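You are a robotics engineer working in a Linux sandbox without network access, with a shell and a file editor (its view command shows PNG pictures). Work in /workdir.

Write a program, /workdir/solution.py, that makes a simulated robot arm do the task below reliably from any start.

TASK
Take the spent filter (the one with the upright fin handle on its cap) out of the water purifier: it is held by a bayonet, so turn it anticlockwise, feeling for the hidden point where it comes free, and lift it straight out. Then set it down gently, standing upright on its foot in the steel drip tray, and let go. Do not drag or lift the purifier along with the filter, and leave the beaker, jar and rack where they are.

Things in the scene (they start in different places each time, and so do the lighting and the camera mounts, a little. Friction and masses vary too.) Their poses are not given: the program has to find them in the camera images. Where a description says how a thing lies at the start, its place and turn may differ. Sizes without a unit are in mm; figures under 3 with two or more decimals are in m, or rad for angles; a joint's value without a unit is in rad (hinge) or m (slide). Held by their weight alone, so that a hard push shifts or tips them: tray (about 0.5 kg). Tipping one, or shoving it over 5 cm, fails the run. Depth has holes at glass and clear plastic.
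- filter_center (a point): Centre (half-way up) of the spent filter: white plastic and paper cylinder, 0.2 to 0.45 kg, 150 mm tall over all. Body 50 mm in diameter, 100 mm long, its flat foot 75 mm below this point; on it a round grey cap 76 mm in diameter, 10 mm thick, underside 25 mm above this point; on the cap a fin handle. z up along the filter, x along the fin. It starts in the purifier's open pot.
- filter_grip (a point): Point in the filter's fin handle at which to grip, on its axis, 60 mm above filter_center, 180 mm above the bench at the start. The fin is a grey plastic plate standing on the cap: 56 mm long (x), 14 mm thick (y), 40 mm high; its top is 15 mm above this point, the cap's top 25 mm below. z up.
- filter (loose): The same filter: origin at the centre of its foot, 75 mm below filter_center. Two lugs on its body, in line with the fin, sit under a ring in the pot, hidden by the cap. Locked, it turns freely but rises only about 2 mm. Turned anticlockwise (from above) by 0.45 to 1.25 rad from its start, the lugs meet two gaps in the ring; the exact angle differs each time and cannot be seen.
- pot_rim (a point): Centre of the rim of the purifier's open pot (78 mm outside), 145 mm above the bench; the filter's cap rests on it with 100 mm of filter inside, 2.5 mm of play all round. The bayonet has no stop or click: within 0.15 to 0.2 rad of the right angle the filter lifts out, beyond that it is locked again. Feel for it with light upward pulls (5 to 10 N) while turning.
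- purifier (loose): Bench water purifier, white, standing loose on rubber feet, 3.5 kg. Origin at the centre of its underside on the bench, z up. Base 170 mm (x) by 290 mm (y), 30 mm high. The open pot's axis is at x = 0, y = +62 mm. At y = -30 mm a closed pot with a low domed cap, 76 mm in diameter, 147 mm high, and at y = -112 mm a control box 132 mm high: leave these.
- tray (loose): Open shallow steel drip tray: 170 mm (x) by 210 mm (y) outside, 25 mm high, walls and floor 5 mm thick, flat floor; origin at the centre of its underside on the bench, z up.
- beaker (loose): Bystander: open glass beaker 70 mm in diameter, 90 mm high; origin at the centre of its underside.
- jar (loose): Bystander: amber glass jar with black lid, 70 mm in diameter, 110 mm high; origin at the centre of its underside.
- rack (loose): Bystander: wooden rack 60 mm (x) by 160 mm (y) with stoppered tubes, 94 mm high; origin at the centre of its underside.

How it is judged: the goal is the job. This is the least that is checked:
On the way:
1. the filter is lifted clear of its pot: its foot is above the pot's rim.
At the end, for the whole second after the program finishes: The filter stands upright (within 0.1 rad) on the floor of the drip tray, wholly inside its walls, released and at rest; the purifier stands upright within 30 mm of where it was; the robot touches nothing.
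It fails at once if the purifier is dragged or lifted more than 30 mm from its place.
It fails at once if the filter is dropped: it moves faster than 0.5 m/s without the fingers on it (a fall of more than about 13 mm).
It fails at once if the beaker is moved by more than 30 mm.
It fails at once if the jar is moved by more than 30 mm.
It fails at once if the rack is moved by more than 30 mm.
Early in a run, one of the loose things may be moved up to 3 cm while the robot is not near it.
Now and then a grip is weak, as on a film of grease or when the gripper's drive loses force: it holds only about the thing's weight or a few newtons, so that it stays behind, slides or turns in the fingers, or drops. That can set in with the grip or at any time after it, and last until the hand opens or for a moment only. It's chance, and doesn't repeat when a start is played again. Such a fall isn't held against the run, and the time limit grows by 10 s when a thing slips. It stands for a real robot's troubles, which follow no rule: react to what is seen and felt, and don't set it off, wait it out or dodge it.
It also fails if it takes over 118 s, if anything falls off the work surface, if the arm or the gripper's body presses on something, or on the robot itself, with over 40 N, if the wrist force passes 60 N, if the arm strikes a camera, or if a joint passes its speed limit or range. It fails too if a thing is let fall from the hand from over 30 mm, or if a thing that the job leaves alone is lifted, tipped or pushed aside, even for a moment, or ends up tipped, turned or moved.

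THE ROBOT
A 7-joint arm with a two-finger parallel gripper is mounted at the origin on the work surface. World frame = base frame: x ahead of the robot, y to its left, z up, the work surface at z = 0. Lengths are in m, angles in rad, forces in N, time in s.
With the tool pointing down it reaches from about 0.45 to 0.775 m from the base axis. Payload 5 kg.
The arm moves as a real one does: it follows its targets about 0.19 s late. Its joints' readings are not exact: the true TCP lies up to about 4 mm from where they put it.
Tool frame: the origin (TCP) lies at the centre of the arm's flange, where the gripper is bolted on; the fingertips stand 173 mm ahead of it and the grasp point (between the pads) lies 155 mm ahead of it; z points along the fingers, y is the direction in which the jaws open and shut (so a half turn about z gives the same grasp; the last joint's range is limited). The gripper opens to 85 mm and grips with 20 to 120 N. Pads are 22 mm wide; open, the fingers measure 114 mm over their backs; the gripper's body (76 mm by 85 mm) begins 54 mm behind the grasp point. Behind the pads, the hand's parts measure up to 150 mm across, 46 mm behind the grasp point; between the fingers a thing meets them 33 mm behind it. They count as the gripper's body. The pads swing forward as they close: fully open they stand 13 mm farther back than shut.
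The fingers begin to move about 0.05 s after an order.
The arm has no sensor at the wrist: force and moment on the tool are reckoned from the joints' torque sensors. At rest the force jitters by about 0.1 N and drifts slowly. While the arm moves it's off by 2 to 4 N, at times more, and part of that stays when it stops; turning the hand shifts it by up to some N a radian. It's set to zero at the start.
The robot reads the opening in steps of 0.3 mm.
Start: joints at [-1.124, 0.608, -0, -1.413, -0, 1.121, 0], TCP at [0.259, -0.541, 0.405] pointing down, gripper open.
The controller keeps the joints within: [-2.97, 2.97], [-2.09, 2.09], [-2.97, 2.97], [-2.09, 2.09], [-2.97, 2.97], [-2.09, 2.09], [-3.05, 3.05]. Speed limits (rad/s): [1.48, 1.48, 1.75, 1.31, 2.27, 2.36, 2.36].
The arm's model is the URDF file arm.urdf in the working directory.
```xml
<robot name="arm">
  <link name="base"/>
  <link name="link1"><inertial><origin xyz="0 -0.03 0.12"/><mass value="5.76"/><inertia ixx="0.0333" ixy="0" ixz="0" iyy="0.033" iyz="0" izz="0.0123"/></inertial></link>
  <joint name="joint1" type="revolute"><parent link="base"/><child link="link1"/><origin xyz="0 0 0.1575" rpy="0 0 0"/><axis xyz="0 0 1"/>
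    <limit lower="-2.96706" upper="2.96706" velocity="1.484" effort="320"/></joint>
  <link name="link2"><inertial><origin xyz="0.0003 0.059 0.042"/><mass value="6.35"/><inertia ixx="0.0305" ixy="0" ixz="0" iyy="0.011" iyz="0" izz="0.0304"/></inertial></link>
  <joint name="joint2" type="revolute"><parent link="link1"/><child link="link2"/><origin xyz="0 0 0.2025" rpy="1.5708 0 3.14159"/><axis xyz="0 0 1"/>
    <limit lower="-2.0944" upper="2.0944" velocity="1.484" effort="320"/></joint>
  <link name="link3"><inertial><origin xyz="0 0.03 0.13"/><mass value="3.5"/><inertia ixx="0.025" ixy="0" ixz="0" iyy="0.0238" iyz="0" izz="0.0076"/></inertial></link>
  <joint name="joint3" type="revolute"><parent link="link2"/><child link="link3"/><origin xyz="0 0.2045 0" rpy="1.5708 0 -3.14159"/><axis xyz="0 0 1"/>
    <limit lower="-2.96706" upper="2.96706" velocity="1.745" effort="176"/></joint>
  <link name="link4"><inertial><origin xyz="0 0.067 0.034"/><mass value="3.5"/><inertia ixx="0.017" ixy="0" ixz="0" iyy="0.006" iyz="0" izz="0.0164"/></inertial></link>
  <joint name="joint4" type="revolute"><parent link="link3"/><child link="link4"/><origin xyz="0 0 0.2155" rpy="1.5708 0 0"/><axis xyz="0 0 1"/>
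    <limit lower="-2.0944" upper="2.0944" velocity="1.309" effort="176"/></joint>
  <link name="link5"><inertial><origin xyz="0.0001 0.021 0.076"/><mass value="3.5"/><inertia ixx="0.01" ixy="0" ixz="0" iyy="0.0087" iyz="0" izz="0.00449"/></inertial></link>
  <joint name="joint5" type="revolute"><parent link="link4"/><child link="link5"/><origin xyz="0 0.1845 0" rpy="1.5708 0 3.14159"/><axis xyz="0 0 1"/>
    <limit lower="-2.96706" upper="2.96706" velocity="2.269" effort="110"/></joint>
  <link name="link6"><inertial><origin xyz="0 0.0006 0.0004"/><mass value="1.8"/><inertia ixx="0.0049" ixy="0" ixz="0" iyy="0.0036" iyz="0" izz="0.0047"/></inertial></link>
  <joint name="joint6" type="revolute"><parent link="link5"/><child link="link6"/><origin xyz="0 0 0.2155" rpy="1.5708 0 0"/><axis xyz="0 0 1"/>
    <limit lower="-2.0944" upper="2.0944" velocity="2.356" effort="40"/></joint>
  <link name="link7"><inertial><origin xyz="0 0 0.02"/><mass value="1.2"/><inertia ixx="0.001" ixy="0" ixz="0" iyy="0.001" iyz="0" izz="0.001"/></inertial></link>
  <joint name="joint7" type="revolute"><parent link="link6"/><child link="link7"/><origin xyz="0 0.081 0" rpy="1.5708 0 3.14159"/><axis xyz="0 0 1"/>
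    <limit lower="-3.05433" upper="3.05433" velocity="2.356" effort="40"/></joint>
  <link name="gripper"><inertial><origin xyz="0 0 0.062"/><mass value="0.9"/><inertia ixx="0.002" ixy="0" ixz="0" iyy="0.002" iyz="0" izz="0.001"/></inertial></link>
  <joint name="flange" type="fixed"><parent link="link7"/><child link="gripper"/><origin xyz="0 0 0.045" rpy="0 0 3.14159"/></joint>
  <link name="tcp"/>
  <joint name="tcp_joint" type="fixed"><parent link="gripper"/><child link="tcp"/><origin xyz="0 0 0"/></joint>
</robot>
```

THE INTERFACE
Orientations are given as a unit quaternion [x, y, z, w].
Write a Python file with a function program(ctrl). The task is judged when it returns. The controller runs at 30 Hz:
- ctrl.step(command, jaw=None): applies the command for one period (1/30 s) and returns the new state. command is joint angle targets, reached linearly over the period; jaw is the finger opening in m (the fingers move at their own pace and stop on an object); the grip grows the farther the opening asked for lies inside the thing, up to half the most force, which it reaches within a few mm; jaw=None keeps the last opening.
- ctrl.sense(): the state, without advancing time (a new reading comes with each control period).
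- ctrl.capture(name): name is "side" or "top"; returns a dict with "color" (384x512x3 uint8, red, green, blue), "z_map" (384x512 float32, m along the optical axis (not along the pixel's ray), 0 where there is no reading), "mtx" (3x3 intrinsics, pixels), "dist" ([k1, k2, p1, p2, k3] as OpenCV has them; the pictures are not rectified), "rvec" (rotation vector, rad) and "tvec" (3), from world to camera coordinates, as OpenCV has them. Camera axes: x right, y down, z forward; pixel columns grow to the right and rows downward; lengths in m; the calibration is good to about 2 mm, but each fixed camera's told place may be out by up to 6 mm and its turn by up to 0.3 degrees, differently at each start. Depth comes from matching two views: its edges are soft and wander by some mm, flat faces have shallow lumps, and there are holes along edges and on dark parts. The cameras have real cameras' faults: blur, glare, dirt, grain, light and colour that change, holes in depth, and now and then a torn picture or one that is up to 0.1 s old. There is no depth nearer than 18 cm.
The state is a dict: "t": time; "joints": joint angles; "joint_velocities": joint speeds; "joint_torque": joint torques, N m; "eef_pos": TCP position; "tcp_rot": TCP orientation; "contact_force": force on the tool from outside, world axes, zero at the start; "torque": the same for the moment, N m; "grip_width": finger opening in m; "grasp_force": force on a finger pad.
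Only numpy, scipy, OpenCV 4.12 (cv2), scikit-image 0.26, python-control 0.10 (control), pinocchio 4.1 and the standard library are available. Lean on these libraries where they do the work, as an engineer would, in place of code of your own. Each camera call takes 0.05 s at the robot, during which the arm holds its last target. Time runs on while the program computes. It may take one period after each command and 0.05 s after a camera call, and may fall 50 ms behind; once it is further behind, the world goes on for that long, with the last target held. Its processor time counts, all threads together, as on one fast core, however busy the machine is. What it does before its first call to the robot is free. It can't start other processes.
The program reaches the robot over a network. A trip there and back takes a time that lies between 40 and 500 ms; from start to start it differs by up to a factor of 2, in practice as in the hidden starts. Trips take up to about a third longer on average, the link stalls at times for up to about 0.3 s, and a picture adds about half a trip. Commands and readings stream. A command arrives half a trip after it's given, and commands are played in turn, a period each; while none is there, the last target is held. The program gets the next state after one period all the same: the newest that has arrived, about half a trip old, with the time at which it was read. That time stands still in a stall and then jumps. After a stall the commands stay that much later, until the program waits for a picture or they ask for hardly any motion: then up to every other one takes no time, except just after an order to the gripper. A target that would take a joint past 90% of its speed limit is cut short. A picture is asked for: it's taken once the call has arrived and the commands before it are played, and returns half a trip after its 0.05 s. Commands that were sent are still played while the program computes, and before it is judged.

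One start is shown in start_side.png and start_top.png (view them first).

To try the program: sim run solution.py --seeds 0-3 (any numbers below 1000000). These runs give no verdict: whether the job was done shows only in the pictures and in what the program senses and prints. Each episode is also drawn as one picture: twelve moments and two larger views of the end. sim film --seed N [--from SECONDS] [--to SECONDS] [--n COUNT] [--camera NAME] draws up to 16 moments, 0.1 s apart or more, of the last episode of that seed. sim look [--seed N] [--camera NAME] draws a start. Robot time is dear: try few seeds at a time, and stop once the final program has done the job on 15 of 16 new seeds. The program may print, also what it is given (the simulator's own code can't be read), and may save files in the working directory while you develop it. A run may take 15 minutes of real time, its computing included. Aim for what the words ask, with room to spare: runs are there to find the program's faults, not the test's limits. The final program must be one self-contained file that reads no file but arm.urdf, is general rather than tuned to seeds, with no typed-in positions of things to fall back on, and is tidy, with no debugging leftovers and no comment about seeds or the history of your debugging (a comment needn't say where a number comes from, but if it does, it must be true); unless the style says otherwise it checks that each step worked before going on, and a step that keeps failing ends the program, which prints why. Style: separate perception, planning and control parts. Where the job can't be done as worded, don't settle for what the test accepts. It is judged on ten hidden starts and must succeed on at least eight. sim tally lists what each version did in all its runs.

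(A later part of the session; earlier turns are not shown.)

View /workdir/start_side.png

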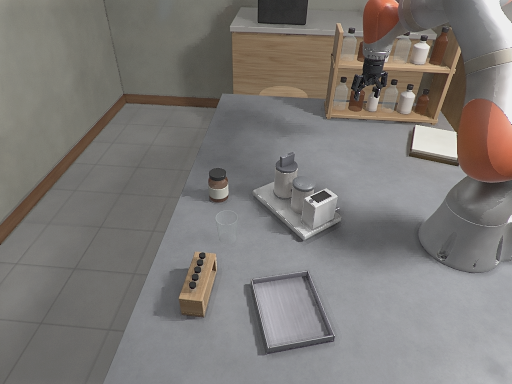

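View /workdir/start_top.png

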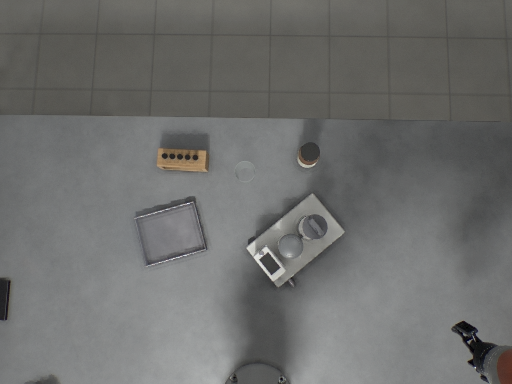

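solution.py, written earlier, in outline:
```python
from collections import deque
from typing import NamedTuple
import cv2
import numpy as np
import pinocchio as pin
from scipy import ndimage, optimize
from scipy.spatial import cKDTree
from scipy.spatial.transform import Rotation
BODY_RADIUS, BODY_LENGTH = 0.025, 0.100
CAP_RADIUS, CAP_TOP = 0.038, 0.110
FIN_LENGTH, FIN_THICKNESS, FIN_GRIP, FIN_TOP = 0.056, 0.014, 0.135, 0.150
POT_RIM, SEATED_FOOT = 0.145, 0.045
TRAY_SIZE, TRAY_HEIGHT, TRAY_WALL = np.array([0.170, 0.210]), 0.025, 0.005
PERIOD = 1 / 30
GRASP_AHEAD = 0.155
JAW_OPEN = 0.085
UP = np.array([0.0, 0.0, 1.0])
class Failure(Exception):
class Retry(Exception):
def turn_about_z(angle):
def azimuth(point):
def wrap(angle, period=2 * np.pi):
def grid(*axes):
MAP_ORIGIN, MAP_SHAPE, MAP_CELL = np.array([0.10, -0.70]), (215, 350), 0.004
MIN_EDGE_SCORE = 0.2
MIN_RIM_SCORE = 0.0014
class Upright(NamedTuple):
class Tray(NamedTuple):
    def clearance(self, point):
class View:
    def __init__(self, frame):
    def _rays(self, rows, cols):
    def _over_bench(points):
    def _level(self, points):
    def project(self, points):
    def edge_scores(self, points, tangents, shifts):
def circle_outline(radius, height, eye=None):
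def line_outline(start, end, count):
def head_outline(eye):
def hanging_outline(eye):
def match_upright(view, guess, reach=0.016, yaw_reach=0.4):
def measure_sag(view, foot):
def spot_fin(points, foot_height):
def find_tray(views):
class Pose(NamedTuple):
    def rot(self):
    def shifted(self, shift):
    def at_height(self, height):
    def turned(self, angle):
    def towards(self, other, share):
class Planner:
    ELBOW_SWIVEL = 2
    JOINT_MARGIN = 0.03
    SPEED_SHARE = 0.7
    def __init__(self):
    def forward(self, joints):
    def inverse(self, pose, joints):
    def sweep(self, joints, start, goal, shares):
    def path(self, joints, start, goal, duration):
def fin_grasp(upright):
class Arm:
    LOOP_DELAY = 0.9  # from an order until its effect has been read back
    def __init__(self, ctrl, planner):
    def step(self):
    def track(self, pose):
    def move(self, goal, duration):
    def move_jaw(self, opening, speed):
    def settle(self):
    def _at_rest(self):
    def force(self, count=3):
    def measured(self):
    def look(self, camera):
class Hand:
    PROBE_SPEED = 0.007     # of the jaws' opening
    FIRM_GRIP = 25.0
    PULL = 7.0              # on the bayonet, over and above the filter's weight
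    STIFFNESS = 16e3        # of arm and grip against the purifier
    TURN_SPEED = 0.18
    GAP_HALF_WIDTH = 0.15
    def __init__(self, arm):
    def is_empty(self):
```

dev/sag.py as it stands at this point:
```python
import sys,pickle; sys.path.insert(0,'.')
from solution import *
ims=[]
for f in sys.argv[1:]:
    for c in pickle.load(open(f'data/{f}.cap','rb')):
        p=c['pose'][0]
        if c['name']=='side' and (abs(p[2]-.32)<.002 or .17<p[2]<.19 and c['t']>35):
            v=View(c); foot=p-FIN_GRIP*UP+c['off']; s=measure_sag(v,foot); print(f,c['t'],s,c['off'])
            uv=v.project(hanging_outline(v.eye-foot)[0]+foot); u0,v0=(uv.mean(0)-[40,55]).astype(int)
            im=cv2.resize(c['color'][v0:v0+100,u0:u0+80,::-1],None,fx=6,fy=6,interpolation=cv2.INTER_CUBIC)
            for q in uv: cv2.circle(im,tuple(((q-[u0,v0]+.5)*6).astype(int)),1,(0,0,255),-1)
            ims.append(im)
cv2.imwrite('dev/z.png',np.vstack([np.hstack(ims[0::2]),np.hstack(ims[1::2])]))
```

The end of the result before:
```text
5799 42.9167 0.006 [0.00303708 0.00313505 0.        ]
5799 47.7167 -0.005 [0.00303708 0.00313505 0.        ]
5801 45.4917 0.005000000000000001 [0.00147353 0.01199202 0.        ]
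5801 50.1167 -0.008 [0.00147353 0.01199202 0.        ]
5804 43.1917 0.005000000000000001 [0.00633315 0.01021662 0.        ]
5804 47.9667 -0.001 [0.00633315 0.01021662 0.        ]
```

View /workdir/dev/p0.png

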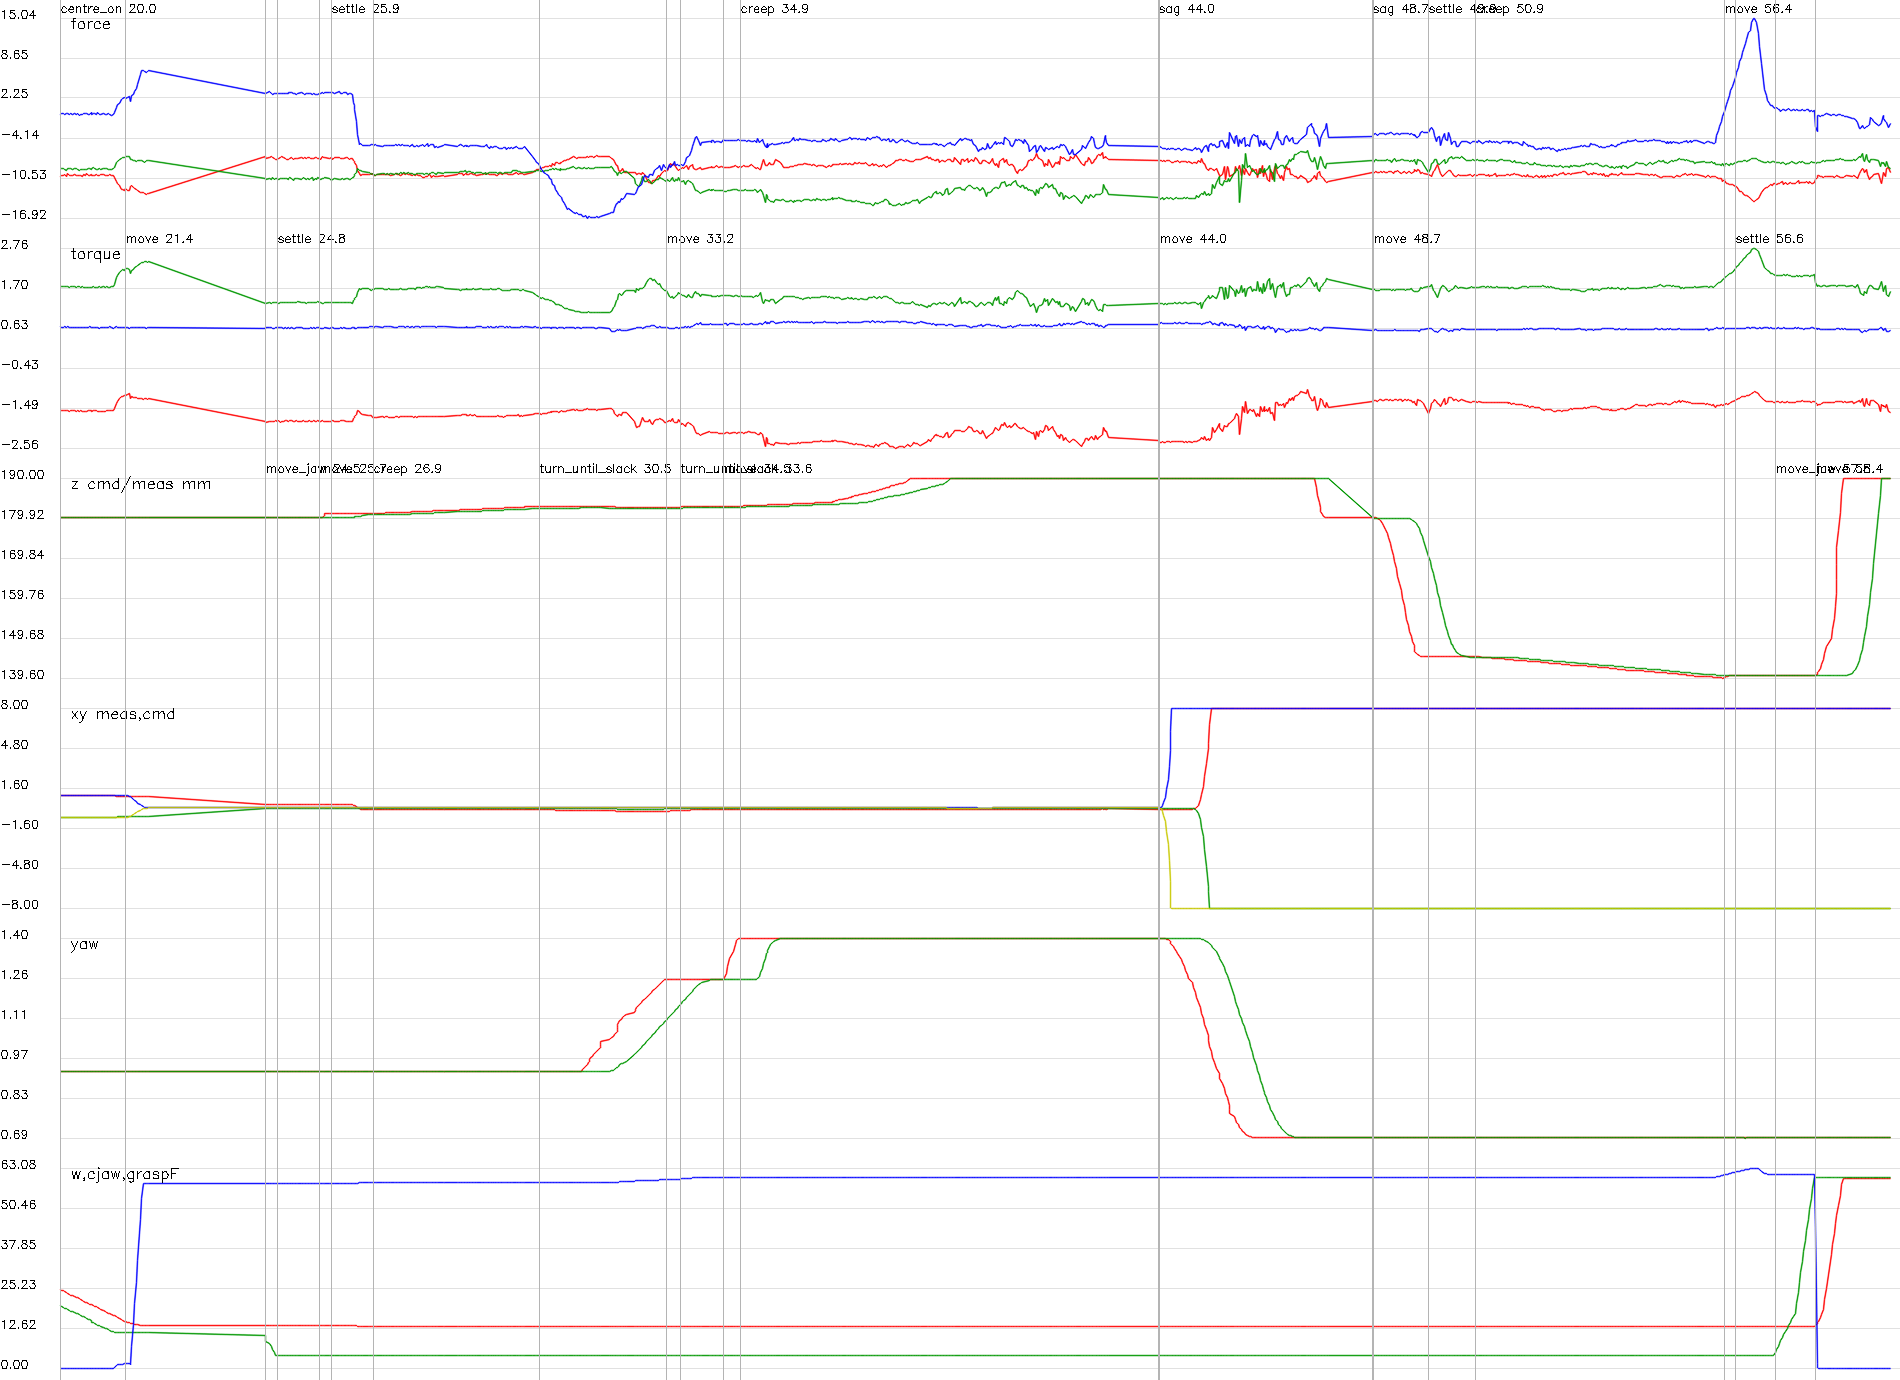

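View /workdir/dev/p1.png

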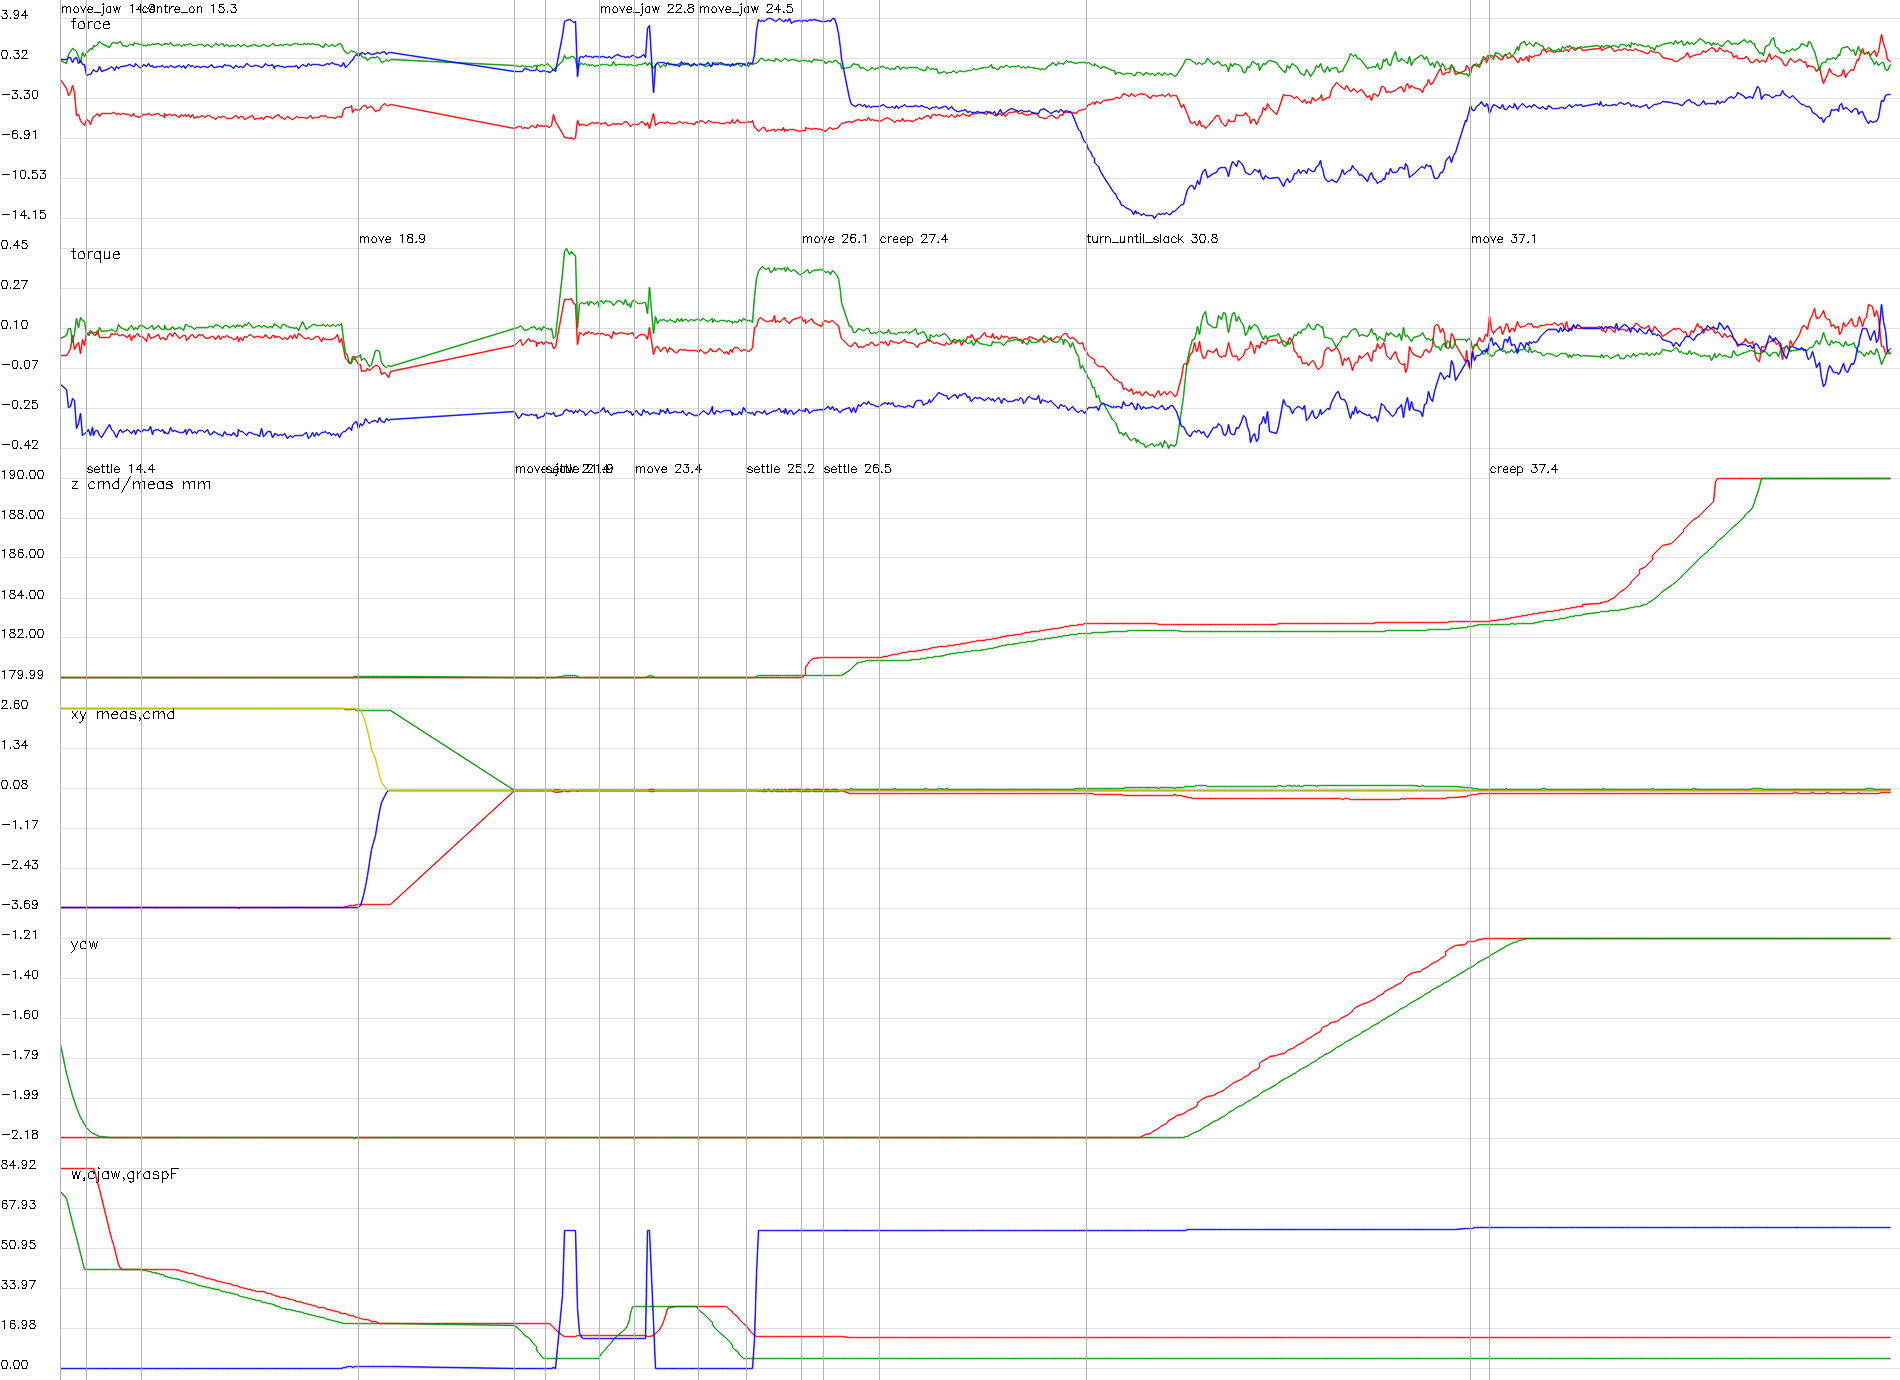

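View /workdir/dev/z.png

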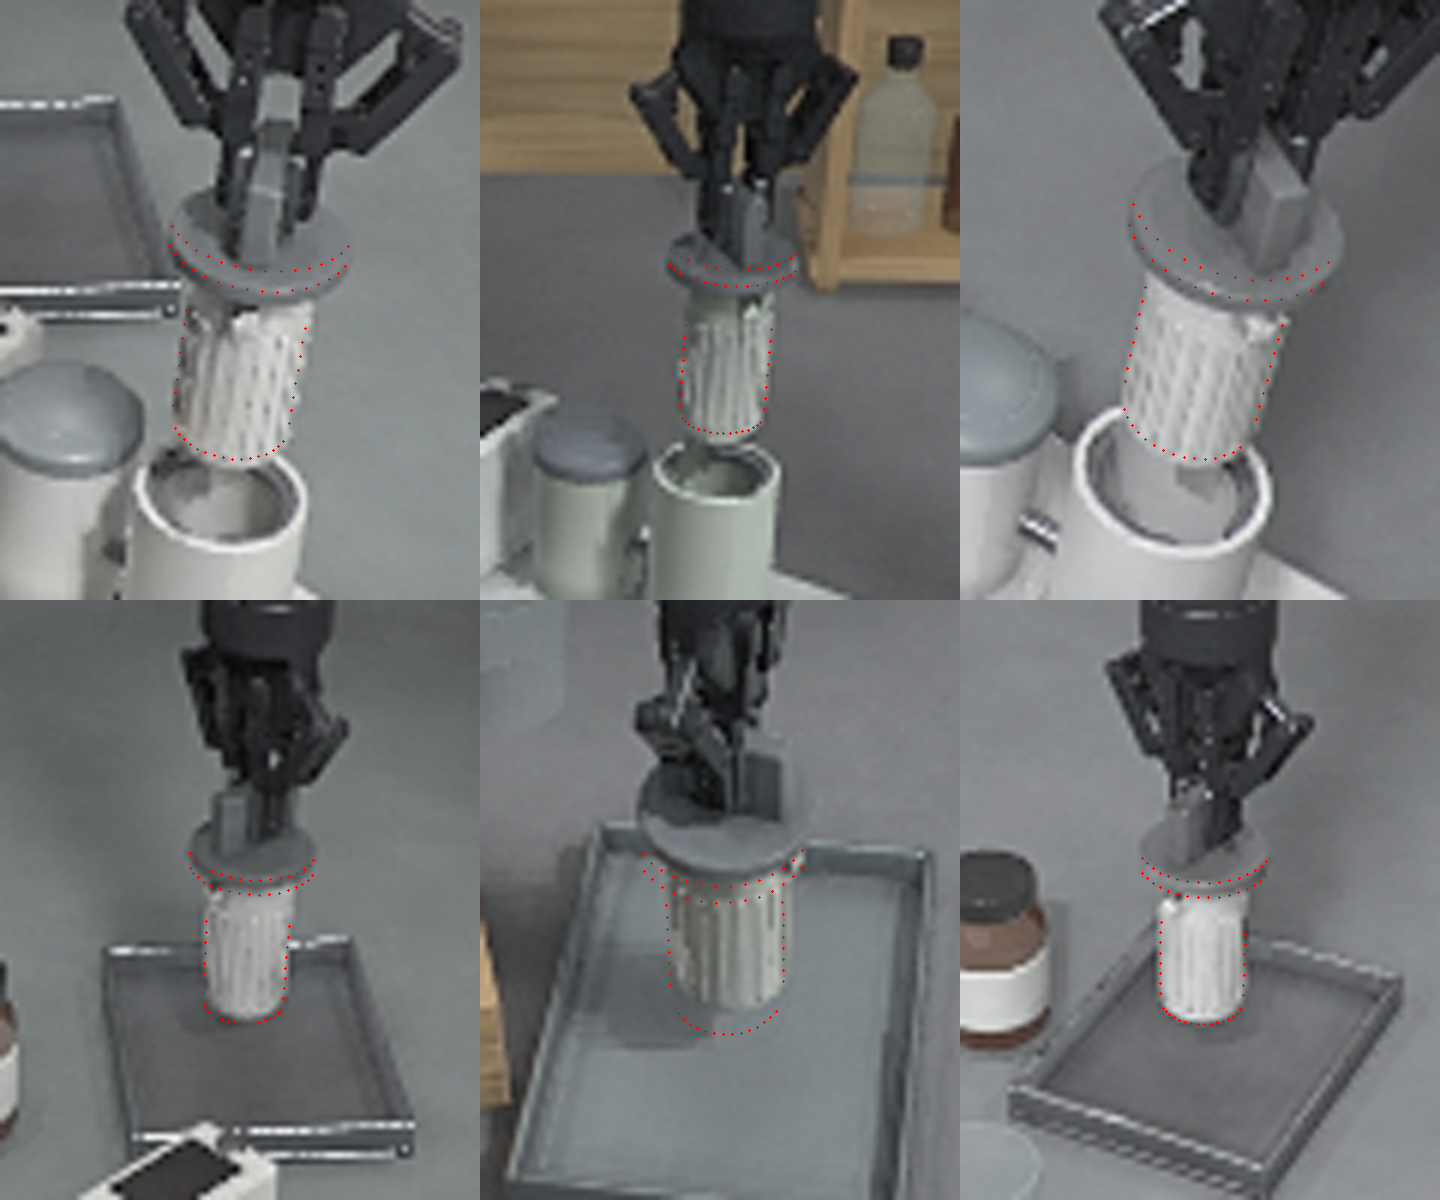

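```bash
cd /workdir; cat > dev/sag2.py <<'E'
import sys,pickle,time; sys.path.insert(0,'.')
from solution import *
def sdf(p,foot,axis):
    s=(p-foot)@axis; r=np.linalg.norm(p-foot-s[:,None]*axis,axis=1)
    def cyl(R,a,b):
        d=np.c_[r-R,abs(s-(a+b)/2)-(b-a)/2]; return np.minimum(d.max(1),0)+np.linalg.norm(np.maximum(d,0),axis=1)
    return np.minimum(cyl(.025,0,.105),cyl(.038,.1,.11))
ims=[]
for f in sys.argv[1:]:
    for c in pickle.load(open(f'data/{f}.cap','rb')):
        p=c['pose'][0]
        if c['name']=='side' and (abs(p[2]-.32)<.002 or .17<p[2]<.19 and c['t']>35):
            v=View(c); foot=p-FIN_GRIP*UP
            points,tang=hanging_outline(v.eye-foot); sw=turn_about_z(azimuth(v.eye-foot))[:,1]
            o=grid(np.arange(-.015,.0151,.001),np.arange(-.02,.045,.001)); sh=o@[sw,-UP]; S=v.edge_scores(points+foot,tang,sh); f1=foot+sh[S.argmax()]
            ray=f1+.05*UP-v.eye; ray/=np.linalg.norm(ray)
            P=v.points; d=P-f1; 
            ax=np.cross(sw,ray); ax*=np.sign(ax[2]); e=P-f1
            # central strip of the body
            rr=(P-v.eye)/np.linalg.norm(P-v.eye,axis=1,keepdims=True)
            near=(np.linalg.norm(d[:,:2],axis=1)<.05)&(abs(d@sw)<.014)&(d[:,2]>.015)&(d[:,2]<.06)
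            r=optimize.least_squares(lambda x:sdf(P[near],f1+x[0]*ray,UP),[0.],loss='soft_l1',f_scale=.003)
            f2=f1+r.x[0]*ray
            near2=(np.linalg.norm(d[:,:2],axis=1)<.05)&(d[:,2]>-.01)&(d[:,2]<.115)
            r2=optimize.least_squares(lambda x:sdf(P[near2],f1+x,UP),[0.,0,0],loss='cauchy',f_scale=.003)
            print(f,round(c['t']),'edge',((f1-foot)*1e3).round(1),round(S.max(),2),'edge+range',((f2-foot)*1e3).round(1),near.sum(),'depth',((f1+r2.x-foot)*1e3).round(1))
            im=np.full((500,500,3),255,np.uint8); fw=np.cross(sw,UP)
            for q in d[(np.linalg.norm(d[:,:2],axis=1)<.1)&(abs(d@sw)<.014)]+f1-foot: cv2.circle(im,(int(250+q@fw*2500),int(420-q[2]*2500)),1,(0,0,0),-1)
            cv2.rectangle(im,(250-62,420),(312,170),(0,0,255));cv2.rectangle(im,(250-95,170),(345,145),(0,0,255)); ims.append(im)
cv2.imwrite('dev/z.png',np.vstack([np.hstack(ims[0::2]),np.hstack(ims[1::2])]))
E
python dev/sag2.py 5799 5801 5804
```

View /workdir/dev/z.png

```text
5799 43 edge [ 2.  -0.3 -9. ] 0.33 edge+range [ 2.4  3.1 -6.4] 157 depth [ 4.   2.3 -8.3]
5799 48 edge [3. 0. 3.] 0.36 edge+range [3.  1.4 3.9] 81 depth [2.  2.1 2.6]
5801 45 edge [  2.   -0.2 -11. ] 0.3 edge+range [ 2.7  8.8 -6.5] 87 depth [ 3.5  9.  -8.6]
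5801 50 edge [ 2.   0.2 -1. ] 0.29 edge+range [1.5 5.2 4.7] 121 depth [-0.2  4.6  1.1]
5804 43 edge [  2.9  -0.8 -17. ] 0.31 edge+range [12.9 34.7 20.6] 177 depth [  6.1   9.3 -14.7]
5804 48 edge [ 7.   0.5 -5. ] 0.4 edge+range [ 5.9 13.1  3.8] 73 depth [ 5.9 12.3 -2.1]
```

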